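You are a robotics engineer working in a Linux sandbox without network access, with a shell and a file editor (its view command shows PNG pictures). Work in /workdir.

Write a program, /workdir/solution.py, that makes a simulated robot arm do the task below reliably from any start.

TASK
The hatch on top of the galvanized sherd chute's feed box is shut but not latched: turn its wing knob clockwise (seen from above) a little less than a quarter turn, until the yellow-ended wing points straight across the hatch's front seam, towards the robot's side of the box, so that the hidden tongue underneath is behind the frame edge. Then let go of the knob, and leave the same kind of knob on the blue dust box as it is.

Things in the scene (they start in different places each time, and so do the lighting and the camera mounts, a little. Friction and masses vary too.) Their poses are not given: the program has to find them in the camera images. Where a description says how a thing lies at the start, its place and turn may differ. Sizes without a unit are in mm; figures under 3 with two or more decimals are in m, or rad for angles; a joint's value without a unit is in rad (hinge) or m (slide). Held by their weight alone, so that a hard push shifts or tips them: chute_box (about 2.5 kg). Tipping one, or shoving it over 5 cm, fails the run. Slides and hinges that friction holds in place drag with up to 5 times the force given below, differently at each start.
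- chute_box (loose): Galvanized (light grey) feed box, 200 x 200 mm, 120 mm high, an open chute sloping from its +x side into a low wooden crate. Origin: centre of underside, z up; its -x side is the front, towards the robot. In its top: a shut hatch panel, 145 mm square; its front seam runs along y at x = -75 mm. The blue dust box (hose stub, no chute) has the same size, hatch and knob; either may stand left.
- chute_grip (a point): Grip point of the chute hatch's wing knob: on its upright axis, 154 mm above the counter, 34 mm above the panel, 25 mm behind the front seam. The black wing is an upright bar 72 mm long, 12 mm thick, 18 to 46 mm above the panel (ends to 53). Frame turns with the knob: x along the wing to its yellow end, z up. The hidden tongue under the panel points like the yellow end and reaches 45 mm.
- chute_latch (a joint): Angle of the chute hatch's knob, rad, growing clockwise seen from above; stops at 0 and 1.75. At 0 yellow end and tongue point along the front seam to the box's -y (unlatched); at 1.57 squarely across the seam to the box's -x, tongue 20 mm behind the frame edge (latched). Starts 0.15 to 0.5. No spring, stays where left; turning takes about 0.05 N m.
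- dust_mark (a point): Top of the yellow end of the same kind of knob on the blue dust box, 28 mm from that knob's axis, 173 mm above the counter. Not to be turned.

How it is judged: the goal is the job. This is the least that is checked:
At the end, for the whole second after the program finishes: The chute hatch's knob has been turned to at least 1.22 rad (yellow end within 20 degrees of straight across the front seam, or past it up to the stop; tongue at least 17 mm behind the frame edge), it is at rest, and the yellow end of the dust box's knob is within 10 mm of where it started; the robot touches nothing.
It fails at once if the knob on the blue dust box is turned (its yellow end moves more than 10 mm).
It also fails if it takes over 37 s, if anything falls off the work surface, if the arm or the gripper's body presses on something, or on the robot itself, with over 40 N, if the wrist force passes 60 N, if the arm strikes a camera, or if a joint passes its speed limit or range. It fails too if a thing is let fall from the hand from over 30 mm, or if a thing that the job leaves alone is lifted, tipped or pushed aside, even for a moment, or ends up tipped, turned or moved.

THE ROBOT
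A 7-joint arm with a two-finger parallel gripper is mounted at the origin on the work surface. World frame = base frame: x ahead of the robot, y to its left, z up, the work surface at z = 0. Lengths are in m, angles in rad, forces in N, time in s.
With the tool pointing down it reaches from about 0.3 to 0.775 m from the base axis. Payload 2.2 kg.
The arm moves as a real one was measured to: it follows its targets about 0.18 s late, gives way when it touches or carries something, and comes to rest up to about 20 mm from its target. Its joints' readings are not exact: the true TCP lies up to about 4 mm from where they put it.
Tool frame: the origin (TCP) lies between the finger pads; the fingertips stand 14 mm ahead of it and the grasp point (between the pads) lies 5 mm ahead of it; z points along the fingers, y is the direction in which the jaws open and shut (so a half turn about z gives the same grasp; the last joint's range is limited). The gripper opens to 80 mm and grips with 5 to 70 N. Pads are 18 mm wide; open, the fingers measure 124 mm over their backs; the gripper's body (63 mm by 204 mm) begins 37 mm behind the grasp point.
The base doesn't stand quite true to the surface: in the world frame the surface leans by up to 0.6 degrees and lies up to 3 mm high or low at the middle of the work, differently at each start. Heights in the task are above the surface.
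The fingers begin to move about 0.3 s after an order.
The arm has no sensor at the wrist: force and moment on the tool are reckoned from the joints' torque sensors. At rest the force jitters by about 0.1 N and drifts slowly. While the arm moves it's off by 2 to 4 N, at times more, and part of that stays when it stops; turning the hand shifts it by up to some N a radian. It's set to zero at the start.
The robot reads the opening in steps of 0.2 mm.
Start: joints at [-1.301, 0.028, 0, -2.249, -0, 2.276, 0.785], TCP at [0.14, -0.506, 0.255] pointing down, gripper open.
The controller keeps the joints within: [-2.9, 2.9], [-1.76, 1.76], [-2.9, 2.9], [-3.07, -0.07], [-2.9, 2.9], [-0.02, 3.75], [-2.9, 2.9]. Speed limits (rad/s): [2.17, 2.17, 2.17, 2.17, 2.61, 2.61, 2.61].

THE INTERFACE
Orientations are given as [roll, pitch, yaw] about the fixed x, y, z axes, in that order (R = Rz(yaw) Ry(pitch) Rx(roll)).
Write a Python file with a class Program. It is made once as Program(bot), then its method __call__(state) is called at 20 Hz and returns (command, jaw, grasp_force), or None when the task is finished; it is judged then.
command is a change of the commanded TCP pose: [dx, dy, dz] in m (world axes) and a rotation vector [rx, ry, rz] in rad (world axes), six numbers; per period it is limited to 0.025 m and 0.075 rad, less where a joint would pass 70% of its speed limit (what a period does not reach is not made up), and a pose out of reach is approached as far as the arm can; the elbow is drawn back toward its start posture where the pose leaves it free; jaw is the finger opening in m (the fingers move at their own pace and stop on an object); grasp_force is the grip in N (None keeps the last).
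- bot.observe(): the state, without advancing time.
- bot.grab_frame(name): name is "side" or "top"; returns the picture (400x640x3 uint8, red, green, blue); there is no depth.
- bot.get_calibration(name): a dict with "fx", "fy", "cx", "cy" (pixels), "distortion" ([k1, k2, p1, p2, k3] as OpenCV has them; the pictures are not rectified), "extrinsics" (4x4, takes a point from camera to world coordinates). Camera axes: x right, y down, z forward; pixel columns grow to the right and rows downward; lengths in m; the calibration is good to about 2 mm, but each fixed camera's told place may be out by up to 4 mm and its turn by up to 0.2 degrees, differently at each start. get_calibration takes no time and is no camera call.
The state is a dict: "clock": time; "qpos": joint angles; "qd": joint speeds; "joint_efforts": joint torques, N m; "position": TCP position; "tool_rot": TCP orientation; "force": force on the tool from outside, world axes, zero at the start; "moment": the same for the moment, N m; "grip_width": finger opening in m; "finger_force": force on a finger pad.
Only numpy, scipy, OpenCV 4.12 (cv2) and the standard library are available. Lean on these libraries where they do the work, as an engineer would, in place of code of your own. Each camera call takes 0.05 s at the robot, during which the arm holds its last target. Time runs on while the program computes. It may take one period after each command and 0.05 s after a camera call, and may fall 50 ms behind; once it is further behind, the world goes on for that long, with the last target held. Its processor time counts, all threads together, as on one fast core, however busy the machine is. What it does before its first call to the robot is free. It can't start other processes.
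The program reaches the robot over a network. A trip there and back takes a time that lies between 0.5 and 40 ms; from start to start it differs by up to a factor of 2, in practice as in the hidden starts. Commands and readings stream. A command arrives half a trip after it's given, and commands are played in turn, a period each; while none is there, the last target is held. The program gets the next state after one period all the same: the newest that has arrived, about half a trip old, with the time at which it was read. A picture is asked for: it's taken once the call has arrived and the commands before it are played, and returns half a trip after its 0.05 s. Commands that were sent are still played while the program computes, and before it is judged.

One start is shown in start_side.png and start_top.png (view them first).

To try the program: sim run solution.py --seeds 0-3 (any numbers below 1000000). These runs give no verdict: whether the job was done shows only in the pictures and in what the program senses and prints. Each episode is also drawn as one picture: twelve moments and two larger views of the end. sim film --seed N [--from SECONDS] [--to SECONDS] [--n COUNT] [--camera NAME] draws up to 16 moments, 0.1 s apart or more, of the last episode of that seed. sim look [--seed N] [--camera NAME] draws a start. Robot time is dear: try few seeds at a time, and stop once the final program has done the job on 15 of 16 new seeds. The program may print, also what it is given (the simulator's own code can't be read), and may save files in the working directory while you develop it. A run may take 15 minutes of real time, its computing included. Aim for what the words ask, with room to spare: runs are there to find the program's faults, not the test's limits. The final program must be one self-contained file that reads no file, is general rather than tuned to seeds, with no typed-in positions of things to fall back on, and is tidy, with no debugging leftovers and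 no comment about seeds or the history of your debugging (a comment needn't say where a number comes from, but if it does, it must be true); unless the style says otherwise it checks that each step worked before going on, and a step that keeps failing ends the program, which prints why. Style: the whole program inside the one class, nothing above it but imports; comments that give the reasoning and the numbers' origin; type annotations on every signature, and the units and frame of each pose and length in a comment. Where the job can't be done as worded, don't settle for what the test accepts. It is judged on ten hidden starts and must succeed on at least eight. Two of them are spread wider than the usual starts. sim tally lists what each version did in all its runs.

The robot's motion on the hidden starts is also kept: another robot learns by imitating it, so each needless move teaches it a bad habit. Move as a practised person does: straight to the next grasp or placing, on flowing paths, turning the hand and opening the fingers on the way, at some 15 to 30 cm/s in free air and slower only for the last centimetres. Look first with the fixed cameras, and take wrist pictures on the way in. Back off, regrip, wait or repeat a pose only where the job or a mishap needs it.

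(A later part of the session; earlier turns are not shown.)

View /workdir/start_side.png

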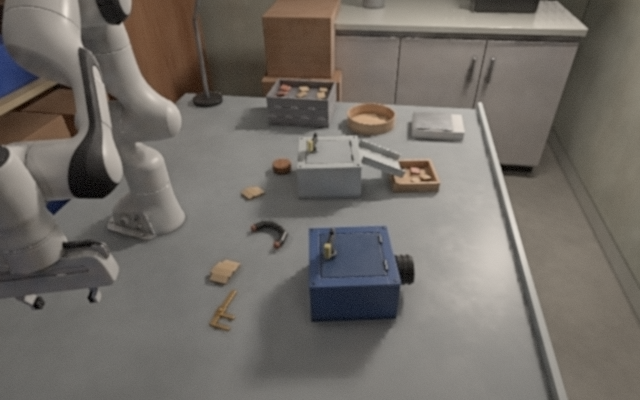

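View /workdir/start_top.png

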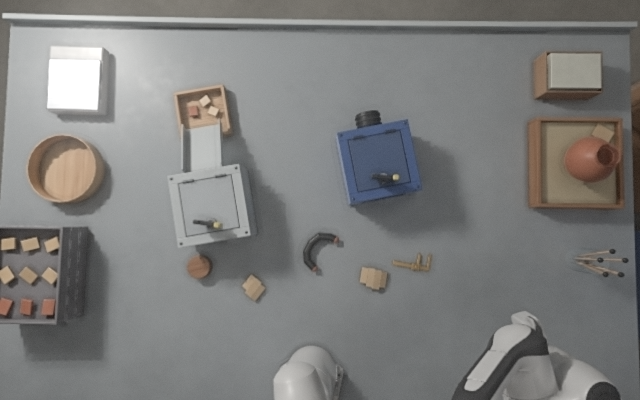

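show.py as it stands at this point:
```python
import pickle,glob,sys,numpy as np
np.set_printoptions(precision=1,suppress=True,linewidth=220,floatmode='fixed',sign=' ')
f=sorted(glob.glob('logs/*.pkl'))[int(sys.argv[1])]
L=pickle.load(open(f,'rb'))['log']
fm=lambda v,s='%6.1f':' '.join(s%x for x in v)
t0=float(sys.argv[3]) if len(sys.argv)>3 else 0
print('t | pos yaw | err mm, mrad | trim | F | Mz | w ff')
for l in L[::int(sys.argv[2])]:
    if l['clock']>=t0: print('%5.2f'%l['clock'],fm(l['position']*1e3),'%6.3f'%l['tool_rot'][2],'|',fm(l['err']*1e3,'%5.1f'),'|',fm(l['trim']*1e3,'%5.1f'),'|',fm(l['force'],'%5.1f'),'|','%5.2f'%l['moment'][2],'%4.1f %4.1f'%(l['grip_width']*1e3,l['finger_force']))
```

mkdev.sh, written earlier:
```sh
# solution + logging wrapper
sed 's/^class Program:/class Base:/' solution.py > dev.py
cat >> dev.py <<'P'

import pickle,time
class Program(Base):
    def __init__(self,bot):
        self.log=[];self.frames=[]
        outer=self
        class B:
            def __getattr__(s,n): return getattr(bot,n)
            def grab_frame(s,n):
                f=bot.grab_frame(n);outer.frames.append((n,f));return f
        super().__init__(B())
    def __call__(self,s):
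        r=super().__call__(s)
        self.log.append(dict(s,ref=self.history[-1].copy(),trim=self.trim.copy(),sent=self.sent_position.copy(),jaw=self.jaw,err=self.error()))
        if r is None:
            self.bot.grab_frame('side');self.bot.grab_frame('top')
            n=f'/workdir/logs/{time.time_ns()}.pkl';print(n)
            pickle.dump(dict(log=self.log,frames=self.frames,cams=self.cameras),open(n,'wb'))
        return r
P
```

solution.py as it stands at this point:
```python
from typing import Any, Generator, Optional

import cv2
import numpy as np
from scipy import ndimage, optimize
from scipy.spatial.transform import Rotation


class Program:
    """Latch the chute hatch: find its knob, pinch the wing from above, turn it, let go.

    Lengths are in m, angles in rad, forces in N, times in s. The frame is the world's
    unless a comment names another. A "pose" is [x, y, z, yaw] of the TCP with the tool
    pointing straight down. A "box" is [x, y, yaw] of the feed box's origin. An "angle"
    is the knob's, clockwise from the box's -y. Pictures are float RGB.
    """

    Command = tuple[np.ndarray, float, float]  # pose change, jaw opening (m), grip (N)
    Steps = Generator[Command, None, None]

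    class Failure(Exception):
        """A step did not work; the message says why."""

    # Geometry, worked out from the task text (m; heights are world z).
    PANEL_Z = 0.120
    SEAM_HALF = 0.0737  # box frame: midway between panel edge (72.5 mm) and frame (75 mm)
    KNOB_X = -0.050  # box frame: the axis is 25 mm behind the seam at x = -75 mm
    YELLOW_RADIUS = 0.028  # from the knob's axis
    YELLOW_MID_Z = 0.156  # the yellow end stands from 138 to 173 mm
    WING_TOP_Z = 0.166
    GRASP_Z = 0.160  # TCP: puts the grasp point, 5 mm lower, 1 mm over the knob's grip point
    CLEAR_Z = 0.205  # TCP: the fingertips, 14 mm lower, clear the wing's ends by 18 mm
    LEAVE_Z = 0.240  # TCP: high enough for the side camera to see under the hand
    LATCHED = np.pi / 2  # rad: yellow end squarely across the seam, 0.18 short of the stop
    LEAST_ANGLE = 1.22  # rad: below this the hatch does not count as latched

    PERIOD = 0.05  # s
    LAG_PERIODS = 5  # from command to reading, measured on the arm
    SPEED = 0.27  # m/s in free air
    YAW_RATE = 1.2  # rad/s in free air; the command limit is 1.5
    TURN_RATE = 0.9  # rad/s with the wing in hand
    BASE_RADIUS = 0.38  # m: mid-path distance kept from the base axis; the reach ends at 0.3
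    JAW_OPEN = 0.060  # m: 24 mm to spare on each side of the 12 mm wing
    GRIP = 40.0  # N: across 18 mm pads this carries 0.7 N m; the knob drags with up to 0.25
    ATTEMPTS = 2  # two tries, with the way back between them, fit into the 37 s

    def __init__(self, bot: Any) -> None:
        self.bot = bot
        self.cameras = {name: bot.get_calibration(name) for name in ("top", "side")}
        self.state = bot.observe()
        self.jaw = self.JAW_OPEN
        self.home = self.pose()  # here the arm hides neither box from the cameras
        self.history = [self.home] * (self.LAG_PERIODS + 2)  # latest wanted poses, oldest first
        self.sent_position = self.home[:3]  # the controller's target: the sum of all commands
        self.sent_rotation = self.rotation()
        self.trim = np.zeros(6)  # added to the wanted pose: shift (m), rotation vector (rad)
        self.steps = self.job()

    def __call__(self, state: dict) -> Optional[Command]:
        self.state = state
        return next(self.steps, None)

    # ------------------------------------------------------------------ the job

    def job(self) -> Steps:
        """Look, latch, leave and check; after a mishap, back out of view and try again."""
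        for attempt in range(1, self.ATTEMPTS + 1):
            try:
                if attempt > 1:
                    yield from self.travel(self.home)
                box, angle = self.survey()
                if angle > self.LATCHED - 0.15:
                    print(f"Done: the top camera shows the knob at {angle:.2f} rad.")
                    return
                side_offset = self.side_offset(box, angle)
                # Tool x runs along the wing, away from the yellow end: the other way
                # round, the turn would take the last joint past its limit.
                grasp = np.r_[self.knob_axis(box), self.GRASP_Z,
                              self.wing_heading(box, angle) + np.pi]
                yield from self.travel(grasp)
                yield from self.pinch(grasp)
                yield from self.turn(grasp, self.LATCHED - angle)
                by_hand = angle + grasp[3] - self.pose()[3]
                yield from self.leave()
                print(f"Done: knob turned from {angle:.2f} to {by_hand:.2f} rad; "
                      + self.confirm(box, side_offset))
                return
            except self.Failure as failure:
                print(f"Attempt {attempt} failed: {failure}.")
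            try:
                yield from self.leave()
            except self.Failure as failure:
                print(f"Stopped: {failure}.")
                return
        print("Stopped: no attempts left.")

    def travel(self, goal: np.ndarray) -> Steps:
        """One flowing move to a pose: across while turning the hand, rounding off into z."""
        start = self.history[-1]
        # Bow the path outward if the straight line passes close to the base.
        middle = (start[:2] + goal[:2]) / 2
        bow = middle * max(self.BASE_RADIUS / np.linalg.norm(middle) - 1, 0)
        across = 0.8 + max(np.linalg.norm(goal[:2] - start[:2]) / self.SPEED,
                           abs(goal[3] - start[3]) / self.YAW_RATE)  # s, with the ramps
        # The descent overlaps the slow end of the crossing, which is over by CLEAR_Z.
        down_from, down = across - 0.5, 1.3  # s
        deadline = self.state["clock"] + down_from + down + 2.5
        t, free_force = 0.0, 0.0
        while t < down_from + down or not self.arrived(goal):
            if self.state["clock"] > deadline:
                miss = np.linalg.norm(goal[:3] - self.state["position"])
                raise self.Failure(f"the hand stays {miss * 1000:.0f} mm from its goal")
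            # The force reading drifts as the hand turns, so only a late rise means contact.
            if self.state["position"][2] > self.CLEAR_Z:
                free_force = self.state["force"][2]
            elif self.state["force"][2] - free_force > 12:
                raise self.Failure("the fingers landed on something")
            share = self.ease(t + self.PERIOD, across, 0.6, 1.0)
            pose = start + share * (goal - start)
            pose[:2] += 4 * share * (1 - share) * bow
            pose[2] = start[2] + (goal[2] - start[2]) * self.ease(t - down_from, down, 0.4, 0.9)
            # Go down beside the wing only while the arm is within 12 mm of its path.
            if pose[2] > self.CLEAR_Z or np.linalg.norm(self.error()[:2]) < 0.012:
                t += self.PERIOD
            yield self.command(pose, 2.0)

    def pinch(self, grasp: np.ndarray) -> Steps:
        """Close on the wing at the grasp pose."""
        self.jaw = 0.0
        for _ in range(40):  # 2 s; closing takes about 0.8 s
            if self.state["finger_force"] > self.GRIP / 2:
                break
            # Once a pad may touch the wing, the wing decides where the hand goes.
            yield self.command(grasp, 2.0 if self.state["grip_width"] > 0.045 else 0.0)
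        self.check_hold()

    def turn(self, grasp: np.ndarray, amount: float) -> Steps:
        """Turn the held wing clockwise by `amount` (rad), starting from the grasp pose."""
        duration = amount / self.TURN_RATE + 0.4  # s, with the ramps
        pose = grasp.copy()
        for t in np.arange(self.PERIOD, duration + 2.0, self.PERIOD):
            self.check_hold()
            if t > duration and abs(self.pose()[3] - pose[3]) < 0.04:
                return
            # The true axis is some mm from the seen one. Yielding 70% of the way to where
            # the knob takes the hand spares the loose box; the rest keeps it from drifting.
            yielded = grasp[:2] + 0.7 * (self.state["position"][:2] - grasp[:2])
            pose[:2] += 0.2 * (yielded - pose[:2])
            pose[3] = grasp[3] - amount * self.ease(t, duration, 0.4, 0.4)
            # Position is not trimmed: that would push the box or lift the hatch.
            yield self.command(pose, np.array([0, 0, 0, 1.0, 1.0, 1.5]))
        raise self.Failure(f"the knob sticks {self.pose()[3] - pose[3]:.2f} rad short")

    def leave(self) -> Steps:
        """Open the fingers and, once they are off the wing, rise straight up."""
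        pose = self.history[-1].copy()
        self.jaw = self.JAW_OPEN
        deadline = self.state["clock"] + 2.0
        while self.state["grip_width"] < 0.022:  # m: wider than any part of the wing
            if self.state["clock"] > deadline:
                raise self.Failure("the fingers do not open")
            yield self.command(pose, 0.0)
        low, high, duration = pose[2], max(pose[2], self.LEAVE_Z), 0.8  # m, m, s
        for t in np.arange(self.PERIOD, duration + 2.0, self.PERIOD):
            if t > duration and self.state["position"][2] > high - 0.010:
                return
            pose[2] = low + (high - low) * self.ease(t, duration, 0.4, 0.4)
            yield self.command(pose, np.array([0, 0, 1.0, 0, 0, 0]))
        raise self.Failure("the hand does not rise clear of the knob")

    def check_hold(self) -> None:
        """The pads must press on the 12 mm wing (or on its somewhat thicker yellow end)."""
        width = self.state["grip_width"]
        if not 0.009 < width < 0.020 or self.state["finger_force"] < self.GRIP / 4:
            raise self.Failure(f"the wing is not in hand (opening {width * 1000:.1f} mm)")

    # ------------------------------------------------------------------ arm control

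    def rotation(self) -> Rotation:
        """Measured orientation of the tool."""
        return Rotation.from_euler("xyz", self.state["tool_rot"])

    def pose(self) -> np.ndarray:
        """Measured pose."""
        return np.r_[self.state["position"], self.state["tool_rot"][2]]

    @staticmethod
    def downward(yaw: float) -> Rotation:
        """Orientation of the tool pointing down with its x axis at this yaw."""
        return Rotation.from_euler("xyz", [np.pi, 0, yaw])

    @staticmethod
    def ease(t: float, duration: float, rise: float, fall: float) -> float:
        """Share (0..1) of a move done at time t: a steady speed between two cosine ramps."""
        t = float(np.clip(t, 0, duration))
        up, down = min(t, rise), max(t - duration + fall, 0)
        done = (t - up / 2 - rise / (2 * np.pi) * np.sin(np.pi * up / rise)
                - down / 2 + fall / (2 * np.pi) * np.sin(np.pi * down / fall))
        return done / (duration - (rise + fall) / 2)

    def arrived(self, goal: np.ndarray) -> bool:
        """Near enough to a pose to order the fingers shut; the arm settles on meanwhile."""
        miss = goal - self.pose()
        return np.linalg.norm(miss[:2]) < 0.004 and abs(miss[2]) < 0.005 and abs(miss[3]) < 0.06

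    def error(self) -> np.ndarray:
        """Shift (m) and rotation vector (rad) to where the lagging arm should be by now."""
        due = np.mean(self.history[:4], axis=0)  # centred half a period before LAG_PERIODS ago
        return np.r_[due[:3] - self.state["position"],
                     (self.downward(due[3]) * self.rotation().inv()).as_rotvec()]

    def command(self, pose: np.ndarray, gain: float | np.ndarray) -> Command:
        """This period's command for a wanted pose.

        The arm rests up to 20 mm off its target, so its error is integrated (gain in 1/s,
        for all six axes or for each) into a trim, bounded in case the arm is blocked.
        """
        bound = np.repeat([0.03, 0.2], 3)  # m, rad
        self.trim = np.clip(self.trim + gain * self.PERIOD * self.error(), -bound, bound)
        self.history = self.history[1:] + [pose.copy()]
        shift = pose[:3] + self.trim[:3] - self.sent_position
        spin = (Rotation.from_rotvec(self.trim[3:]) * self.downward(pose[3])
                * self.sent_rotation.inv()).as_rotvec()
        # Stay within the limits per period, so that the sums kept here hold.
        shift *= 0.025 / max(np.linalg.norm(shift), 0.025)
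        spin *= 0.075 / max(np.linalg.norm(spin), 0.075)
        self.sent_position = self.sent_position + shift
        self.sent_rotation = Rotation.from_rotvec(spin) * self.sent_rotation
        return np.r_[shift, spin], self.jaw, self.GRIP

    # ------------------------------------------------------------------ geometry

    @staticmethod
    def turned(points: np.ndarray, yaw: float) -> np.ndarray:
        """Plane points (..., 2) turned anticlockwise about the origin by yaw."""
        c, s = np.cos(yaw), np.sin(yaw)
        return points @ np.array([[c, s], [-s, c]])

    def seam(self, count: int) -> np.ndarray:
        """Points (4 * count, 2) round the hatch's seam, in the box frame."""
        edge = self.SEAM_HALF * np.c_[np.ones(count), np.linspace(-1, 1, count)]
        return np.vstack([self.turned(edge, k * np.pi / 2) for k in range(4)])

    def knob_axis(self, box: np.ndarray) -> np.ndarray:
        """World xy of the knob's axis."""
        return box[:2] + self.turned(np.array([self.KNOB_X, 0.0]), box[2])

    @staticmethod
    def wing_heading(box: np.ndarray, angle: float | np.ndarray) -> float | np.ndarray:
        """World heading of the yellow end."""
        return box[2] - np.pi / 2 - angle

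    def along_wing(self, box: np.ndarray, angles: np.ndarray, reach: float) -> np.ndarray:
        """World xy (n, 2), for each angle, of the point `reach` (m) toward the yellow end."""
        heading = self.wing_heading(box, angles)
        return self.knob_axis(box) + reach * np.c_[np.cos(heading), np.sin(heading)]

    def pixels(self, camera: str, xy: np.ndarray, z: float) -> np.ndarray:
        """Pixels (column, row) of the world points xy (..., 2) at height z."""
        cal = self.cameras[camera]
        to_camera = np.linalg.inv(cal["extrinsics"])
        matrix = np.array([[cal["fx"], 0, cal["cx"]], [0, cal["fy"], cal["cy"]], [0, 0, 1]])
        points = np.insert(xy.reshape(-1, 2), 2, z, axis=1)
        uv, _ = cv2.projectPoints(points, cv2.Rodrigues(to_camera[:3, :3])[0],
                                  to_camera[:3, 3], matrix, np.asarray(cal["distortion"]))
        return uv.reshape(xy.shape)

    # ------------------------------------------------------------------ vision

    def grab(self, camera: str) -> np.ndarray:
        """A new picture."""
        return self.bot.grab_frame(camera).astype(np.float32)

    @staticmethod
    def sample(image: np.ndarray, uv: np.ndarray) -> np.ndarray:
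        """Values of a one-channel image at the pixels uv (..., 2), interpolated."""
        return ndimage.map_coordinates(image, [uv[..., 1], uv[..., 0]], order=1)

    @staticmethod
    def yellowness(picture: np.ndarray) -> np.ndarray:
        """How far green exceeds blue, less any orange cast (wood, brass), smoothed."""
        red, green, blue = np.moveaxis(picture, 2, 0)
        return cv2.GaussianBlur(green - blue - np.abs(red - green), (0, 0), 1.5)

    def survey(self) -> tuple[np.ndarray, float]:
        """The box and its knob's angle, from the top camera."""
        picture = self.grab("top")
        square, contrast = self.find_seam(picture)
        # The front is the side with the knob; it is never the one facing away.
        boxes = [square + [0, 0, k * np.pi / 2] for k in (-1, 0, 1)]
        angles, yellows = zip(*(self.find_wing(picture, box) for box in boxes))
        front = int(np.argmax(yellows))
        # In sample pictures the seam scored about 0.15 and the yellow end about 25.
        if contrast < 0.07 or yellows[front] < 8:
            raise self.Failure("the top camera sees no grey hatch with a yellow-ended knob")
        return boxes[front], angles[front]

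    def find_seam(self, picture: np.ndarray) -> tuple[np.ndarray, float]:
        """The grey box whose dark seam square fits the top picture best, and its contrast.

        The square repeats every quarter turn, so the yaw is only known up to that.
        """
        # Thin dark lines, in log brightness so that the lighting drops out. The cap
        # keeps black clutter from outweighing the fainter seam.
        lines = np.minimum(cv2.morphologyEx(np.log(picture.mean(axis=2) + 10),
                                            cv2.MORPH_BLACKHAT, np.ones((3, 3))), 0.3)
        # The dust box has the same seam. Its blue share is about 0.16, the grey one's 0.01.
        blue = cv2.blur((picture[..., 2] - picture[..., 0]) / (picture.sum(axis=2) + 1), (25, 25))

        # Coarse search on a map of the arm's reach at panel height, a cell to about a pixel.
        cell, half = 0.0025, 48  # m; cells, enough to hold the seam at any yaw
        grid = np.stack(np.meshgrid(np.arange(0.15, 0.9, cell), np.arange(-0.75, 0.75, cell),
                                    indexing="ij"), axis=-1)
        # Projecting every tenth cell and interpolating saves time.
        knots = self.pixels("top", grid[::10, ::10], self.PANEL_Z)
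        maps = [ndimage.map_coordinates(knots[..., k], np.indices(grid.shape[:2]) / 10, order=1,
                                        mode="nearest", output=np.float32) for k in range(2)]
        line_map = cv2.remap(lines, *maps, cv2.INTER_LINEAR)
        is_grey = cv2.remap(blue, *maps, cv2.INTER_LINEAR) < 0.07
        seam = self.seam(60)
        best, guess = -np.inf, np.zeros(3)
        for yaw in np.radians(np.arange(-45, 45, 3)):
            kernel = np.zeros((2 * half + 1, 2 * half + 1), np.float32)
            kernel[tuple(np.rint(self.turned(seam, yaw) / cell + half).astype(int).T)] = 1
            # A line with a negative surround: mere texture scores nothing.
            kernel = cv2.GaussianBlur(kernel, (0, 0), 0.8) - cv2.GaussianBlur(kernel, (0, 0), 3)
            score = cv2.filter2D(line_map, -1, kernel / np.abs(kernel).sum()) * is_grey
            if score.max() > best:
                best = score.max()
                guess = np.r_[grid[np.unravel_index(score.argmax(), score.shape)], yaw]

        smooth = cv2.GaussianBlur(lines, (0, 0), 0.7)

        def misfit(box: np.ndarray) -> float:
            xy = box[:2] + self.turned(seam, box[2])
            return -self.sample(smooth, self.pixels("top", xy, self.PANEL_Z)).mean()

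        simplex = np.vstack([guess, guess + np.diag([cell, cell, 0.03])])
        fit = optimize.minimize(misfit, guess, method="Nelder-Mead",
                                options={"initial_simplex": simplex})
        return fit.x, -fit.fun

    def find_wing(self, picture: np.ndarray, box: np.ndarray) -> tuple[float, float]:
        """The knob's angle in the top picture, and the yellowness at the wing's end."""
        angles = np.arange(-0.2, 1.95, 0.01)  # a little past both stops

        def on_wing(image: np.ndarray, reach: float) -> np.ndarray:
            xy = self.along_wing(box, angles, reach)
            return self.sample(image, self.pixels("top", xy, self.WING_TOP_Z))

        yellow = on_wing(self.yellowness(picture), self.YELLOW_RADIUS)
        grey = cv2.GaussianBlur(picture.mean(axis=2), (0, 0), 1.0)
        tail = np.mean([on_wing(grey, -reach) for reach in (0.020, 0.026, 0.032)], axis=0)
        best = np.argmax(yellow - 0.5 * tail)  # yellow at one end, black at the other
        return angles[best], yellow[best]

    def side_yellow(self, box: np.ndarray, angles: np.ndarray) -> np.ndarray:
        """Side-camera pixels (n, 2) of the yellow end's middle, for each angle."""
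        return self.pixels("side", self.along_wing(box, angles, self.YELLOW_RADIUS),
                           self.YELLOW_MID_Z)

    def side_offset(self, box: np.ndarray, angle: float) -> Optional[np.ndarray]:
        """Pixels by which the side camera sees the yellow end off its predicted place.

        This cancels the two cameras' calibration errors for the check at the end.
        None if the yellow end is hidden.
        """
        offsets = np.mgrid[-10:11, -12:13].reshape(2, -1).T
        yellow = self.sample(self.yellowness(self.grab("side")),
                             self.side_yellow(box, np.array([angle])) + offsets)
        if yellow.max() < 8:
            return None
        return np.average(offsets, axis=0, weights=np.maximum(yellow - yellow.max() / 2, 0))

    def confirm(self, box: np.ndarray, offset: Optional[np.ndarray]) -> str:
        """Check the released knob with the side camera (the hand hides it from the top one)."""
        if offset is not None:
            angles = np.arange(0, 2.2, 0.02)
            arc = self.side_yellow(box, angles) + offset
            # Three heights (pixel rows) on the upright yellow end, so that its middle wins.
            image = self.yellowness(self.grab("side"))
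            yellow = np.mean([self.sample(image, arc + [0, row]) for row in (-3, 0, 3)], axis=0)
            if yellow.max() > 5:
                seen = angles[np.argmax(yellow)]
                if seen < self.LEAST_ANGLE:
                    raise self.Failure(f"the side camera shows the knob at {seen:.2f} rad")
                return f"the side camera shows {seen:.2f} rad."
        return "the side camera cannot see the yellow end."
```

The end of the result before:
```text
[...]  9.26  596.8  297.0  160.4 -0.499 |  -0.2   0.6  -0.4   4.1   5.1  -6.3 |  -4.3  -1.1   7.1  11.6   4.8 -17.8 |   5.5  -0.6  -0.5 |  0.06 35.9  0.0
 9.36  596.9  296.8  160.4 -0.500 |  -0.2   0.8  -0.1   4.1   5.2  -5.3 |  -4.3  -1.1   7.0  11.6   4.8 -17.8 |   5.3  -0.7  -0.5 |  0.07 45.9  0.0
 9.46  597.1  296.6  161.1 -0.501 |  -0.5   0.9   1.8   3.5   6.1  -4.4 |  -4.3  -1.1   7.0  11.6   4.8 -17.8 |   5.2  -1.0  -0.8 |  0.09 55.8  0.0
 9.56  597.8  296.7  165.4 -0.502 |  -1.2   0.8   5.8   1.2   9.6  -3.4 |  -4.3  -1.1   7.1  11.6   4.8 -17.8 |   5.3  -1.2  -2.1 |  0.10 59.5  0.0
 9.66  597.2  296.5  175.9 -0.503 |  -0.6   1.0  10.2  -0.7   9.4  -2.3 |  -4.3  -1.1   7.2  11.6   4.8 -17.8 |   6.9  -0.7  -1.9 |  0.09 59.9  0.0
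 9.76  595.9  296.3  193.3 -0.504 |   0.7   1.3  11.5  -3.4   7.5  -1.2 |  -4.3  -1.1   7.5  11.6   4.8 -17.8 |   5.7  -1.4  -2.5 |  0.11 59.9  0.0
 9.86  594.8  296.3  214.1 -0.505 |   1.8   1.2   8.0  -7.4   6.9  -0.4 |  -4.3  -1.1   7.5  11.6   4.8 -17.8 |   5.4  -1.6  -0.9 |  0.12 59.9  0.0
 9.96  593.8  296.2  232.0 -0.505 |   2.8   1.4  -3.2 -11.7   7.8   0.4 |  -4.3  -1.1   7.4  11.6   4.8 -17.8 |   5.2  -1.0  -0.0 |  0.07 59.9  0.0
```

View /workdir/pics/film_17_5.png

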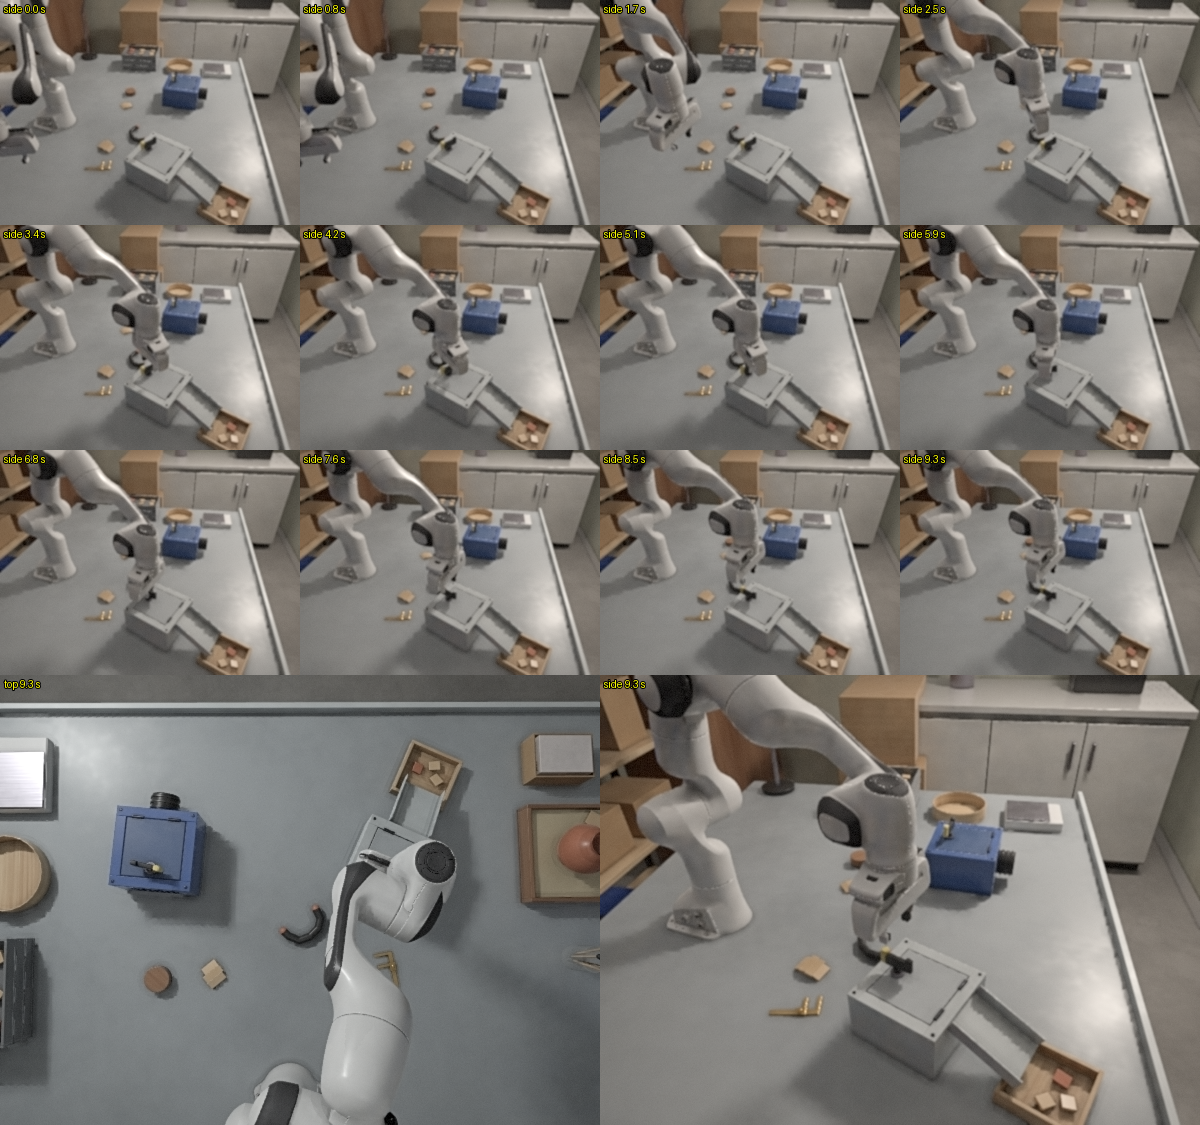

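```bash
cd /workdir; cat > sc.py <<'E'
import pickle,glob,sys,cv2,numpy as np,solution
out=[]
for f in sorted(glob.glob('logs/*'))[-int(sys.argv[1]):]:
    d=pickle.load(open(f,'rb'));fr=[x[1] for x in d['frames']];q=list(fr)
    class B:
        def get_calibration(s,n): return d['cams'][n]
        def observe(s): return d['log'][0]
        def grab_frame(s,n): return q.pop(0)
    p=solution.Program(B());b,a=p.survey();o=p.side_offset(b,a);print(b.round(3),o,p.confirm(b,o), 'hand',round(b[2]+np.pi/2-d['log'][-1]['tool_rot'][2],2))
    c=p.side_yellow(b,np.array([1.]))[0].astype(int);row=[]
    for im in fr[1:3]:
        z=cv2.resize(im[c[1]-25:c[1]+25,c[0]-20:c[0]+30,::-1],None,fx=7,fy=7,interpolation=cv2.INTER_CUBIC)
        for u in p.side_yellow(b,np.array([a,1.22,1.57,1.75]))+o: cv2.circle(z,tuple(((u-c+[20,25]+.5)*7).astype(int).tolist()),2,(0,0,255),-1)
        row.append(z)
    out.append(np.vstack(row))
cv2.imwrite('z.png',np.hstack(out))
E
python3 sc.py 4
```

View /workdir/z.png

```text
[ 0.468 -0.146 -0.044] [-1.12206042 -2.55812129] the side camera shows 1.52 rad. hand 1.55
[ 0.58  -0.265 -0.429] [-0.39410429 -1.69672674] the side camera shows 1.42 rad. hand 1.56
[0.485 0.293 0.002] [ 1.49689391 -2.35883782] the side camera shows 1.56 rad. hand 1.57
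[ 0.64   0.274 -0.505] [-0.47300179 -2.43531729] the side camera shows 1.54 rad. hand 1.57
```

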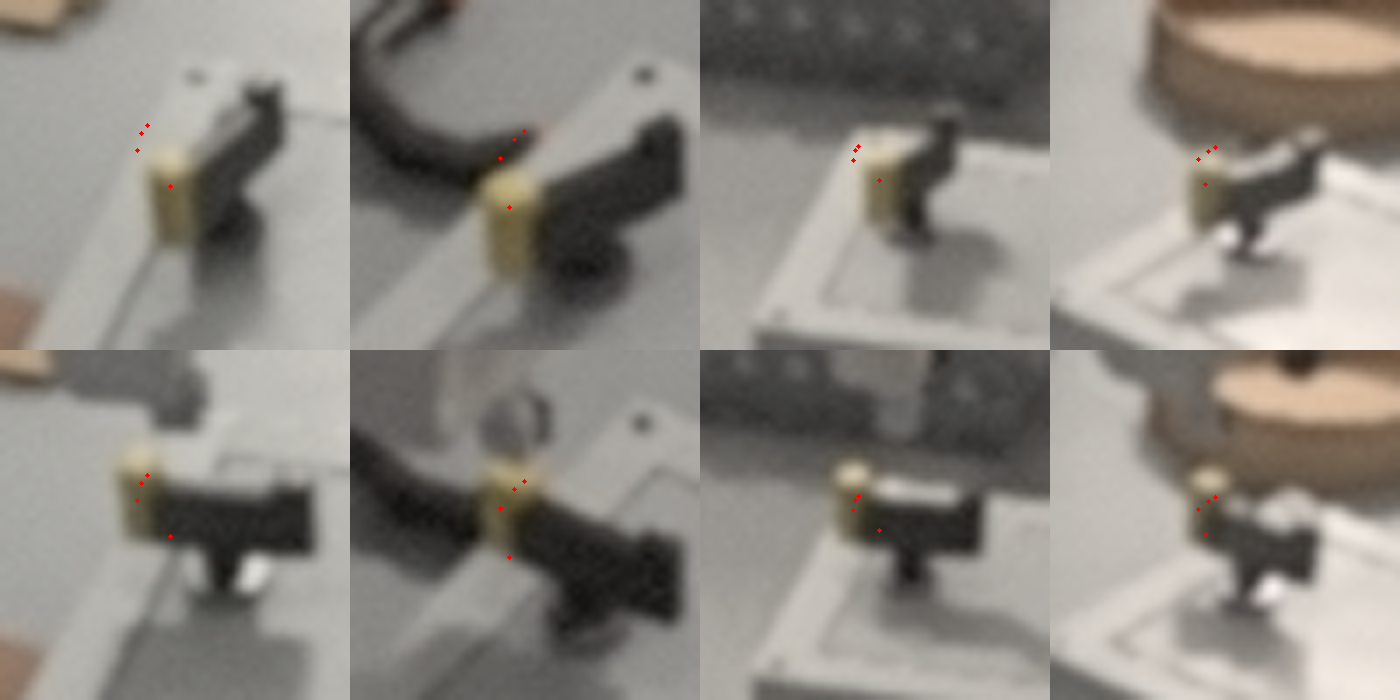

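```bash
cd /workdir; python3 - <<'E'
s=open('solution.py').read()
def rep(a,b):
    global s
    assert s.count(a)==1,a
    s=s.replace(a,b)
rep("""    LAG_PERIODS = 5  # from command to reading, measured on the arm
""","""    HISTORY = 7  # periods of wanted poses kept; the readings trail by a measured 5 to 6
""")
rep("""        self.history = [self.home] * (self.LAG_PERIODS + 2)  # latest wanted poses, oldest first
""","""        self.history = [self.home] * self.HISTORY  # the latest wanted poses, oldest first
""")
rep("""  # centred half a period before LAG_PERIODS ago""","""  # wanted 4 to 7 periods ago""")
rep("""                by_hand = angle + grasp[3] - self.pose()[3]
                yield from self.leave()
""","""                yield from self.leave()
                by_hand = angle + grasp[3] - self.pose()[3]
""")
rep("""                print(f"Attempt {attempt} failed: {failure}.")
            try:
""","""                print(f"Attempt {attempt} failed: {failure}.")
            # Stop straining toward the failed goal, or the hand would jump when it lets go.
            self.history = [self.pose()] * self.HISTORY
            self.trim[:] = 0
            try:
""")
rep("""            if t > duration and abs(self.pose()[3] - pose[3]) < 0.04:
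                return
""","""            if t > duration and abs(self.pose()[3] - pose[3]) < 0.06:
                return  # the hand catches up the rest before the fingers start to open
            if abs(self.error()[5]) > 0.25:
                break  # jammed: twisting harder would turn the box
""")
rep("""        raise self.Failure(f"the knob sticks {self.pose()[3] - pose[3]:.2f} rad short")""",
"""        raise self.Failure(f"the knob sticks after {grasp[3] - self.pose()[3]:.2f} rad")""")
rep("""        \"\"\"Near enough to a pose to order the fingers shut; the arm settles on meanwhile.\"\"\"
""","""        \"\"\"Near enough to a pose to order the fingers shut: the arm settles while they close.\"\"\"
""")
rep("np.linalg.norm(miss[:2]) < 0.004 and abs(miss[2]) < 0.005","np.linalg.norm(miss[:2]) < 0.007 and abs(miss[2]) < 0.008")
rep("""self.state["grip_width"] > 0.045 else""","""self.state["grip_width"] > 0.035 else""")
rep("""        \"\"\"Check the released knob with the side camera (the hand hides it from the top one).\"\"\"
""","""        \"\"\"Check the released knob with the side camera, which is good to about 0.15 rad.

        The hand hides the knob from the top camera. `offset` is from side_offset.
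        \"\"\"
""")
open('solution.py','w').write(s)
E
sh mkdev.sh
inj(){ cp dev.py $1; cat >> $1 <<E
    n=0
    def knob_axis(self,box):
        import inspect,sys
        a=super().knob_axis(box)
        if sys._getframe(1).f_code.co_name=='job':
            self.n+=1
            if self.n==1: a=a+self.turned(np.array($2),box[2]-np.pi/2-0.3)
        return a
E
}
inj miss.py "[-0.06,0.0]"; inj off.py "[0.008,0.007]"
sim run miss.py --seeds 1-1; sim run off.py --seeds 8-9; python3 show.py -1 2 3.5;python3 show.py -2 3 2.5
```

```text
seed 1: ran (20.8 s, 0.43 s of it while the program computed)
  peaks (forces smoothed over 0.04 s; joint_speed as a share of its limit): {'wrist_N': 5.97, 'joint_speed': 0.34}
  printed:
    Attempt 1 failed: the wing is not in hand (opening 0.5 mm).
    Done: knob turned from 0.31 to 1.56 rad; the side camera shows 1.58 rad.
    /workdir/logs/1799214208336070627.pkl
seed 1 drawn, picture: /workdir/pics/film_18_1.png
1 run
seed 8: ran (11.12 s, 0.23 s of it while the program computed)
  peaks (forces smoothed over 0.04 s; joint_speed as a share of its limit): {'wrist_N': 4.66, 'joint_speed': 0.35}
  printed:
    Done: knob turned from 0.36 to 1.57 rad; the side camera shows 1.40 rad.
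    /workdir/logs/1799214221307148694.pkl
seed 9: ran (9.48 s, 0.22 s of it while the program computed)
  peaks (forces smoothed over 0.04 s; joint_speed as a share of its limit): {'wrist_N': 6.64, 'joint_speed': 0.34}
  printed:
    Done: knob turned from 0.27 to 1.57 rad; the side camera shows 1.38 rad.
    /workdir/logs/1799214219617700505.pkl
seed 8 drawn, picture: /workdir/pics/film_20_8.png
seed 9 drawn, picture: /workdir/pics/film_20_9.png
2 run
t | pos yaw | err mm, mrad | trim | F | Mz | w ff
 3.56  457.7  151.0  252.9  0.439 |   5.2  14.5   0.3 -11.9   4.0  29.9 |   9.9  -3.7  -2.0  10.3  13.0   3.4 |   9.7   2.0  -0.9 | -0.29 59.9  0.0
 3.66  468.2  176.3  252.0  0.507 |   3.6  14.2   1.2 -12.9   7.7  27.5 |   9.8  -3.4  -1.8   7.8  14.4   2.5 |   9.8   3.3  -1.0 | -0.36 59.9  0.0
 3.76  477.8  202.0  251.3  0.572 |   2.5  13.6   1.9 -14.5  11.7  27.0 |   9.5  -3.1  -1.4   5.0  16.6   1.4 |  10.3   4.2  -1.5 | -0.37 59.9  0.0
 3.86  486.1  227.5  250.9  0.635 |   2.5  13.1   2.3 -14.2  10.9  29.2 |   9.1  -3.0  -1.0   2.2  18.9   0.5 |  10.3   3.2  -0.6 | -0.24 59.9  0.0
 3.96  493.6  253.1  251.1  0.695 |   3.1  12.6   2.1 -12.7   8.2  34.0 |   8.9  -3.0  -0.6  -0.4  20.7   0.6 |  10.6   5.3  -0.3 | -0.38 59.9  0.0
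 4.06  500.5  278.9  251.7  0.757 |   4.1  11.9   1.4 -11.5   4.7  36.4 |   8.9  -3.0  -0.2  -2.7  21.9   1.3 |   8.1   4.0  -1.2 | -0.23 59.9  0.0
 4.16  507.1  304.3  252.5  0.821 |   5.0  11.1   0.7 -11.3   0.7  36.5 |   9.1  -3.2  -0.1  -5.0  22.3   2.3 |   9.0   5.3  -1.2 | -0.23 59.9  0.0
 4.26  513.5  327.9  253.0  0.881 |   5.4  10.3   0.1 -11.3  -3.2  35.4 |   9.5  -3.4  -0.0  -7.3  21.9   3.6 |  10.4   6.7  -0.3 | -0.26 59.9  0.0
 4.36  519.9  348.8  252.9  0.935 |   4.9   9.7   0.2 -11.0  -6.8  33.4 |   9.9  -3.5   0.0  -9.5  20.7   5.2 |  10.5   6.1   0.3 | -0.15 59.9  0.0
 4.46  525.9  366.3  252.2  0.981 |   3.7   9.2   1.0 -10.4 -10.0  30.7 |  10.2  -3.3   0.2 -11.6  18.9   7.1 |  10.5   6.4   0.2 | -0.12 59.9  0.0
 4.56  531.2  380.2  251.0  1.018 |   2.0   8.3   2.1  -9.5 -12.4  27.4 |  10.4  -2.9   0.5 -13.6  16.6   9.4 |   9.2   6.9   0.3 | -0.16 59.9  0.0
 4.66  535.6  390.7  249.4  1.046 |   0.1   7.2   2.7  -8.7 -13.4  23.6 |  10.2  -2.3   1.2 -15.4  13.9  11.9 |   9.1   6.6   0.8 | -0.13 59.9  0.0
 4.76  538.9  397.8  246.2  1.065 |  -1.6   5.9   1.8  -8.1 -12.5  19.5 |   9.8  -1.7   2.0 -17.0  11.4  14.5 |   9.3   8.3   1.0 | -0.24 59.9  0.0
 4.86  540.2  401.2  239.5  1.077 |  -2.1   5.4  -0.5  -2.7 -15.2  15.2 |   9.4  -0.9   2.9 -18.0   8.5  17.0 |  10.3   8.7   0.8 | -0.23 59.9  0.0
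 4.96  540.0  402.2  229.2  1.083 |  -1.7   5.4  -3.0   5.7 -20.6  11.4 |   9.0   0.1   3.7 -17.2   4.6  19.2 |   9.4   8.6   2.5 | -0.26 59.9  0.0
 5.06  540.9  403.5  217.0  1.087 |  -2.5   4.2  -4.8   8.7 -21.2   8.3 |   8.5   1.0   4.2 -15.5   0.4  21.0 |   9.8   7.6   2.5 | -0.18 59.9  0.0
 5.16  542.4  405.4  204.1  1.089 |  -3.9   2.4  -5.2   8.2 -19.2   5.9 |   7.8   1.6   4.5 -13.8  -3.6  22.3 |  10.8   7.8   1.9 | -0.15 59.9  0.0
 5.26  543.7  407.3  191.7  1.091 |  -5.3   0.5  -4.7   6.9 -15.9   3.8 |   6.8   1.8   4.7 -12.4  -6.9  23.1 |  10.7   7.5   1.9 | -0.12 59.9  0.0
 5.36  544.3  408.7  180.8  1.093 |  -5.9  -1.0  -3.7   6.1 -11.7   1.9 |   5.7   1.6   4.9 -11.2  -9.5  23.6 |  10.2   6.1   0.8 | -0.04 59.9  0.0
 5.46  544.3  409.4  172.2  1.095 |  -5.8  -1.7  -2.6   6.4  -7.2  -0.1 |   4.5   1.3   5.1  -9.9 -11.2  23.7 |  10.3   7.3   2.2 | -0.12 59.9  0.0
 5.56  543.7  409.6  166.6  1.097 |  -5.3  -1.8  -2.0   7.8  -2.2  -2.2 |   3.4   1.0   5.2  -8.4 -11.8  23.4 |  10.7   8.4   0.8 | -0.18 59.9  0.0
 5.66  543.2  409.3  163.5  1.099 |  -4.8  -1.6  -1.8   9.9   2.8  -4.1 |   2.4   0.6   5.1  -6.6 -11.5  22.6 |  10.7   8.2   1.0 | -0.17 59.9  0.0
 5.76  543.0  409.3  161.7  1.101 |  -4.6  -1.5  -1.3  11.9   7.2  -6.0 |   1.5   0.3   4.9  -4.3 -10.3  21.5 |  10.4   7.7   0.7 | -0.14 59.9  0.0
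 5.86  543.0  409.2  160.5  1.102 |  -4.6  -1.4  -0.4  13.4  10.4  -7.2 |   0.6   0.1   4.8  -1.7  -8.3  20.1 |  10.6   7.4   0.9 | -0.11 59.9  0.0
 5.96  542.8  409.3  159.4  1.102 |  -4.3  -1.5   0.6  12.1  10.3  -7.0 |  -0.3  -0.2   4.9   0.9  -6.3  18.7 |  10.6   7.4   1.4 | -0.11 59.9  0.0
 6.06  542.4  409.4  158.5  1.101 |  -4.0  -1.6   1.5   9.7   8.5  -6.2 |  -1.1  -0.6   5.2   2.9  -4.5  17.4 |  10.4   6.6   1.1 | -0.06 55.2  0.0
 6.16  542.0  409.3  157.7  1.100 |  -3.6  -1.6   2.3   7.1   6.2  -5.0 |  -1.9  -0.9   5.6   4.5  -3.1  16.4 |  10.9   6.2   1.2 | -0.01 45.9  0.0
 6.26  541.5  409.2  157.5  1.099 |  -3.1  -1.4   2.5   5.0   4.2  -3.8 |  -2.5  -1.2   6.1   5.6  -2.2  15.6 |  11.1   6.2   0.7 | -0.00 36.1  0.0
 6.36  540.3  409.2  157.6  1.097 |  -1.9  -1.4   2.4   2.6   1.1  -2.2 |  -2.5  -1.2   6.1   5.6  -2.2  15.6 |   8.2   6.8   1.3 | -0.02 26.1  1.6
 6.46  536.2  411.1  157.7  1.097 |   2.2  -3.3   2.3   0.1  -5.0  -2.4 |  -2.5  -1.2   6.1   5.6  -2.2  15.6 |   7.8   6.6  -0.0 |  0.08 16.1  2.1
 6.56  534.4  411.9  157.7  1.098 |   4.0  -4.2   2.3   1.0  -3.9  -3.3 |  -2.5  -1.2   6.1   5.6  -2.7  15.1 |  10.6   6.8  -2.4 |  0.09 11.8 39.7
 6.66  534.4  411.9  157.7  1.098 |   3.9  -4.0   2.3   2.0  -2.9  -3.0 |  -2.5  -1.2   6.1   5.8  -3.0  14.6 |   9.8   6.2  -1.1 |  0.10 11.8 39.7
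 6.76  534.4  412.0  157.7  1.095 |   3.3  -3.4   2.3   2.3  -2.7  -5.2 |  -2.5  -1.2   6.1   6.1  -3.2  14.4 |  10.2   6.0  -1.0 |  0.20 11.8 39.6
 6.86  534.4  411.9  157.7  1.088 |   2.6  -2.6   2.3   0.8  -3.6 -21.4 |  -2.5  -1.2   6.1   6.2  -3.6  13.7 |  10.3   5.9  -1.2 |  0.24 11.8 39.7
 6.96  534.2  412.0  157.7  1.055 |   2.2  -2.2   2.3  -1.5  -5.2 -41.0 |  -2.5  -1.2   6.1   6.1  -4.1  12.1 |  10.3   6.3  -1.4 |  0.19 11.8 39.7
 7.06  533.9  412.2  157.7  0.990 |   2.3  -2.0   2.3  -1.1  -4.8 -54.0 |  -2.5  -1.2   6.1   6.0  -4.6  10.3 |   9.5   7.1  -1.7 |  0.00 11.8 39.7
 7.16  533.5  412.4  157.7  0.909 |   2.4  -2.1   2.3   0.3  -3.6 -61.5 |  -2.5  -1.2   6.1   6.0  -5.0   8.0 |   9.2   5.9  -1.2 | -0.03 11.8 39.7
 7.26  533.1  412.7  157.7  0.821 |   2.6  -2.2   2.3   1.4  -2.5 -63.8 |  -2.5  -1.2   6.1   6.1  -5.2   5.2 |   9.4   5.2  -2.1 | -0.05 11.8 39.7
 7.36  532.7  413.0  157.7  0.731 |   2.8  -2.4   2.3   2.0  -1.7 -63.2 |  -2.5  -1.2   6.1   6.3  -5.4   2.4 |   8.4   3.8  -0.9 | -0.04 11.8 39.6
 7.46  532.4  413.4  157.7  0.639 |   2.9  -2.6   2.3   2.4  -1.0 -61.4 |  -2.5  -1.2   6.1   6.5  -5.5  -0.1 |   8.8   3.7  -0.1 | -0.10 11.8 39.6
 7.56  532.1  413.8  157.7  0.546 |   2.9  -2.8   2.3   2.6  -0.3 -59.0 |  -2.5  -1.2   6.1   6.8  -5.6  -2.3 |   8.1   4.0   0.7 | -0.20 11.8 39.6
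 7.66  531.8  414.2  157.7  0.454 |   2.9  -3.0   2.3   2.8   0.4 -56.7 |  -2.5  -1.2   6.1   7.1  -5.5  -4.1 |   8.3   5.1   0.7 | -0.36 11.8 39.6
 7.76  531.6  414.7  157.8  0.362 |   2.9  -3.2   2.2   2.9   1.0 -54.5 |  -2.5  -1.2   6.1   7.3  -5.5  -5.6 |   7.6   4.7  -0.2 | -0.37 11.8 39.6
 7.86  531.4  415.1  157.8  0.270 |   2.9  -3.4   2.2   2.7   2.0 -52.6 |  -2.5  -1.2   6.1   7.6  -5.3  -6.9 |   7.8   4.0  -0.5 | -0.35 11.8 39.6
 7.96  531.2  415.6  157.8  0.178 |   2.8  -3.6   2.2   2.2   3.3 -51.0 |  -2.5  -1.2   6.1   7.8  -5.0  -7.8 |   8.5   3.4  -1.0 | -0.34 11.8 39.6
 8.06  531.1  415.8  157.8  0.089 |   2.8  -3.5   2.2   2.3   4.4 -49.7 |  -2.5  -1.2   6.1   8.1  -4.6  -8.7 |   8.0   1.6  -1.1 | -0.24 11.8 39.6
 8.16  531.1  415.7  157.8  0.009 |   2.7  -3.2   2.2   3.0   4.9 -47.9 |  -2.5  -1.2   6.1   8.3  -4.1 -10.2 |   7.7   0.9  -1.6 | -0.25 11.8 39.6
 8.26  531.1  415.6  157.8 -0.047 |   2.5  -2.8   2.2   3.4   5.2 -43.3 |  -2.5  -1.2   6.1   8.7  -3.6 -13.0 |   7.4   1.3  -3.1 | -0.32 11.8 39.6
 8.36  531.1  415.6  157.8 -0.077 |   2.4  -2.6   2.2   3.3   5.2 -34.8 |  -2.5  -1.2   6.1   8.7  -3.6 -13.0 |   7.4   1.6  -2.5 | -0.34 11.8 39.6
 8.46  531.1  415.6  157.8 -0.091 |   2.4  -2.5   2.2   3.2   5.1 -25.3 |  -2.5  -1.2   6.1   8.7  -3.6 -13.0 |   7.3   1.7  -2.4 | -0.37 11.8 39.6
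 8.56  531.1  415.6  157.8 -0.096 |   2.3  -2.5   2.2   3.2   5.1 -19.6 |  -2.5  -1.2   6.1   8.7  -3.6 -13.0 |   7.0   1.6  -2.1 | -0.33 11.8 39.6
 8.66  531.0  415.6  157.8 -0.099 |   2.4  -2.4   2.2   3.2   5.1 -16.5 |  -2.5  -1.2   6.1   8.7  -3.6 -13.0 |   7.9  -0.0   0.0 | -0.38 12.9  0.0
 8.76  532.1  414.4  158.1 -0.103 |   1.3  -1.2   1.9   3.9   6.2 -12.9 |  -2.5  -1.2   6.1   8.7  -3.6 -13.0 |   7.5   1.0   0.1 | -0.49 21.1  0.0
 8.86  533.0  413.4  158.4 -0.105 |   0.4  -0.2   1.6   4.0   6.8 -11.0 |  -2.5  -1.2   6.2   8.7  -3.6 -13.0 |   7.0   1.7   0.2 | -0.51 30.9  0.0
 8.96  533.4  412.9  158.5 -0.106 |   0.0   0.2   1.5   3.9   7.0  -9.8 |  -2.5  -1.2   6.4   8.7  -3.6 -13.0 |   7.1   2.0   0.1 | -0.55 40.9  0.0
 9.06  533.6  412.8  159.0 -0.107 |  -0.2   0.3   2.1   3.4   7.5  -9.0 |  -2.5  -1.2   6.5   8.7  -3.6 -13.0 |   7.4   1.8  -0.7 | -0.53 50.8  0.0
 9.16  534.1  413.3  161.8 -0.108 |  -0.7  -0.2   4.4   0.7  10.6  -8.3 |  -2.5  -1.2   6.6   8.7  -3.6 -13.0 |   7.7   1.2  -1.9 | -0.53 58.6  0.0
 9.26  534.9  414.0  169.6 -0.108 |  -1.5  -0.9   8.3  -4.4  15.9  -7.6 |  -2.5  -1.2   6.8   8.7  -3.6 -13.0 |   7.2   1.4  -3.0 | -0.48 59.9  0.0
 9.36  534.2  413.8  183.8 -0.109 |  -0.8  -0.6  11.4  -6.9  16.0  -6.8 |  -2.5  -1.2   7.0   8.7  -3.6 -13.0 |   7.2   1.9  -1.9 | -0.52 59.9  0.0
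 9.46  533.2  413.3  203.5 -0.110 |   0.2  -0.2  10.4  -9.2  14.8  -5.9 |  -2.5  -1.2   7.2   8.7  -3.6 -13.0 |   5.6   2.7  -1.7 | -0.48 59.9  0.0
 9.56  532.3  412.8  223.6 -0.111 |   1.1   0.3   5.2 -12.5  14.8  -5.2 |  -2.5  -1.2   7.1   8.7  -3.6 -13.0 |   6.1   3.6  -3.0 | -0.60 59.9  0.0
t | pos yaw | err mm, mrad | trim | F | Mz | w ff
 2.58  441.7 -288.8  255.1  0.730 |  12.3   1.2  -1.9   6.2  22.5  60.4 |   1.2  -7.9   0.8   8.7  -3.3  -5.6 |  -6.0   3.8  -2.2 | -0.35 59.9  0.0
 2.73  463.2 -278.3  252.3  0.849 |   7.8   2.6   0.8  -4.5  25.4  55.3 |   2.3  -8.4   0.8   8.6   4.3   0.3 |  -6.0   4.1  -0.2 | -0.45 59.9  0.0
 2.88  477.4 -271.9  250.1  0.932 |   4.6   3.7   2.0 -10.5  19.6  44.8 |   2.9  -8.2   1.4   6.0  10.9   7.6 |  -4.7   4.8  -1.1 | -0.54 59.9  0.0
 3.03  484.9 -268.0  244.7  0.981 |   2.5   3.5  -0.8 -11.2  11.0  31.3 |   3.2  -7.5   2.4   2.7  15.3  14.8 |  -4.6   4.4   0.4 | -0.54 59.9  0.0
 3.18  486.1 -265.3  231.3  1.004 |   2.7   1.8  -5.3 -14.9  -7.2  18.2 |   3.9  -6.9   3.0  -1.4  14.8  20.5 |  -2.9   5.4  -0.9 | -0.55 59.9  0.0
 3.33  488.8 -266.0  212.8  1.015 |   0.2   2.6  -7.6 -14.5 -12.8   7.5 |   4.2  -6.2   3.0  -5.8  11.3  23.7 |  -5.2   3.9  -2.5 | -0.53 59.9  0.0
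 3.48  491.6 -267.4  192.9  1.023 |  -2.6   4.0  -6.1 -13.7 -12.2  -0.2 |   3.7  -5.2   2.8 -10.0   7.5  24.4 |  -4.4   2.5  -2.5 | -0.39 59.9  0.0
 3.63  492.7 -267.6  176.2  1.028 |  -3.8   4.2  -3.2 -12.4 -10.0  -5.5 |   2.6  -3.9   2.9 -13.9   4.3  23.2 |  -3.2   4.3  -0.5 | -0.51 59.9  0.0
 3.78  492.5 -266.7  165.8  1.032 |  -3.6   3.3  -1.4 -10.2  -7.5  -8.6 |   1.5  -2.8   3.2 -17.2   1.8  20.9 |  -3.9   2.6  -1.5 | -0.36 59.9  0.0
 3.93  491.8 -265.7  162.0  1.033 |  -2.9   2.3  -1.2  -6.8  -5.1 -10.2 |   0.6  -2.0   3.2 -19.6  -0.0  18.0 |  -3.3   2.0  -1.6 | -0.29 59.9  0.0
 4.08  491.7 -265.2  160.8  1.034 |  -2.7   1.8  -0.8  -3.2  -3.5 -11.5 |  -0.2  -1.5   3.0 -20.9  -1.2  14.7 |  -3.0   3.4  -1.5 | -0.39 59.9  0.0
 4.23  491.4 -265.2  159.9  1.035 |  -2.4   1.8   0.1  -0.2  -2.9 -12.0 |  -1.0  -0.9   2.9 -21.2  -2.1  11.1 |  -3.4   3.2  -1.7 | -0.40 58.8  0.0
 4.38  490.8 -265.3  159.0  1.035 |  -1.9   1.9   1.0   2.2  -3.1 -12.1 |  -1.6  -0.4   3.1 -20.8  -3.0   7.5 |  -3.5   3.7  -1.3 | -0.45 45.9  0.0
 4.53  489.5 -265.0  158.3  1.035 |  -0.6   1.6   1.7   3.6  -5.3 -12.2 |  -1.9   0.0   3.4 -20.1  -3.7   5.0 |  -7.3   5.4   2.7 | -0.47 31.1  2.2
 4.68  485.4 -263.7  158.3  1.035 |   3.6   0.3   1.7   4.6 -10.1 -11.8 |  -1.9   0.0   3.4 -20.1  -3.7   5.0 |  -8.4   4.8   1.9 | -0.34 16.1  2.9
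 4.83  484.6 -263.6  158.3  1.035 |   4.4   0.2   1.7   6.7 -10.5 -12.0 |  -1.9   0.0   3.4 -19.2  -5.3   2.4 |  -5.6   3.9   1.2 | -0.51 11.8 39.4
 4.98  484.6 -263.6  158.3  1.033 |   3.6   0.2   1.7   7.9 -11.2 -15.2 |  -1.9   0.0   3.4 -18.1  -6.9  -0.3 |  -5.3   4.5   1.0 | -0.46 11.8 39.4
 5.13  484.5 -263.7  158.3  1.001 |   2.6   0.2   1.7   7.5 -11.2 -28.6 |  -1.9   0.0   3.4 -16.9  -8.6  -2.0 |  -5.4   4.9   0.7 | -0.07 11.8 39.6
 5.28  484.3 -263.5  158.3  0.909 |   2.2  -0.0   1.7   6.6 -11.0 -44.6 |  -1.9   0.0   3.4 -15.9 -10.2  -2.8 |  -7.0   4.8   1.1 | -0.09 11.8 39.6
 5.43  483.9 -263.3  158.3  0.784 |   2.2  -0.3   1.7   6.7  -9.9 -53.5 |  -1.9   0.0   3.4 -14.8 -11.8  -4.3 |  -5.1   4.8   0.5 | -0.02 11.8 39.6
 5.58  483.6 -262.9  158.4  0.651 |   2.3  -0.6   1.6   6.7  -8.3 -55.3 |  -1.9   0.0   3.4 -13.8 -13.1  -6.6 |  -5.6   5.3   0.6 | -0.02 11.8 39.6
 5.73  483.4 -262.6  158.4  0.515 |   2.3  -0.8   1.6   6.5  -6.8 -54.5 |  -1.9   0.0   3.4 -12.8 -14.1  -8.8 |  -3.9   4.8  -0.2 |  0.05 11.8 39.6
 5.88  483.1 -262.2  158.4  0.378 |   2.3  -1.0   1.6   6.5  -5.5 -52.8 |  -1.9   0.0   3.4 -11.8 -15.0 -10.7 |  -5.3   4.7  -0.9 |  0.14 11.8 39.6
 6.03  483.0 -261.8  158.4  0.242 |   2.2  -1.2   1.6   6.6  -4.4 -51.1 |  -1.9   0.0   3.4 -10.8 -15.7 -12.2 |  -5.1   6.8   0.1 | -0.01 11.8 39.6
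 6.18  482.9 -261.4  158.4  0.105 |   2.2  -1.4   1.6   6.7  -3.4 -49.7 |  -1.9   0.0   3.4  -9.8 -16.2 -13.4 |  -4.8   5.8  -0.7 |  0.12 11.8 39.6
 6.33  482.8 -260.9  158.4 -0.031 |   2.1  -1.5   1.6   6.9  -2.7 -48.7 |  -1.9   0.0   3.4  -8.7 -16.7 -14.3 |  -4.2   3.7  -1.1 |  0.29 11.8 39.6
 6.48  482.9 -260.5  158.4 -0.153 |   2.0  -1.7   1.6   7.3  -2.3 -47.4 |  -1.9   0.0   3.4  -7.7 -17.0 -16.0 |  -2.6   3.8  -0.9 |  0.17 11.8 39.6
 6.63  482.9 -260.3  158.4 -0.226 |   1.9  -1.6   1.6   7.2  -1.8 -39.5 |  -1.9   0.0   3.4  -6.9 -17.2 -18.8 |  -2.6   4.9  -0.4 |  0.13 11.8 39.6
 6.78  482.9 -260.2  158.3 -0.252 |   1.8  -1.4   1.7   6.4  -1.1 -25.9 |  -1.9   0.0   3.4  -6.9 -17.2 -18.8 |  -2.6   4.6  -0.9 |  0.15 11.8 39.7
 6.93  482.9 -260.2  158.3 -0.259 |   1.8  -1.4   1.7   6.4  -1.0 -19.2 |  -1.9   0.0   3.4  -6.9 -17.2 -18.8 |  -2.6   4.5  -0.8 |  0.18 11.8 39.7
 7.08  483.3 -261.6  158.8 -0.267 |   1.4  -0.0   1.2   8.8   3.5 -10.5 |  -1.9   0.0   3.4  -6.9 -17.2 -18.8 |  -0.7   2.0  -2.5 | -0.06 21.1  0.0
 7.23  483.4 -262.5  159.0 -0.271 |   1.4   0.9   1.0  10.3   5.4  -7.0 |  -1.9   0.0   3.6  -6.9 -17.2 -18.8 |  -0.7   2.1  -2.9 | -0.08 35.9  0.0
 7.38  483.4 -262.5  159.1 -0.272 |   1.3   0.9   2.0  10.4   5.6  -5.9 |  -1.9   0.0   3.7  -6.9 -17.2 -18.8 |  -0.7   2.1  -3.2 | -0.06 50.8  0.0
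 7.53  484.5 -263.1  163.1 -0.273 |   0.2   1.4   8.1  13.5  12.1  -4.9 |  -1.9   0.0   4.1  -6.9 -17.2 -18.8 |  -1.1   2.4  -4.1 | -0.04 59.5  0.0
 7.68  485.3 -263.1  180.6 -0.274 |  -0.6   1.5  14.7  14.9  18.9  -3.7 |  -1.9   0.0   4.8  -6.9 -17.2 -18.8 |  -0.8   2.7  -4.2 | -0.09 59.9  0.0
 7.83  485.7 -262.7  210.6 -0.275 |  -1.0   1.1  11.5  13.2  22.9  -2.4 |  -1.9   0.0   5.5  -6.9 -17.2 -18.8 |  -0.7   2.3  -3.5 | -0.04 59.9  0.0
 7.98  484.9 -262.0  235.2 -0.276 |  -0.2   0.4  -1.4  13.9  30.0  -1.6 |  -1.9   0.0   5.6  -6.9 -17.2 -18.8 |  -1.0   2.6  -2.3 | -0.07 59.9  0.0
```

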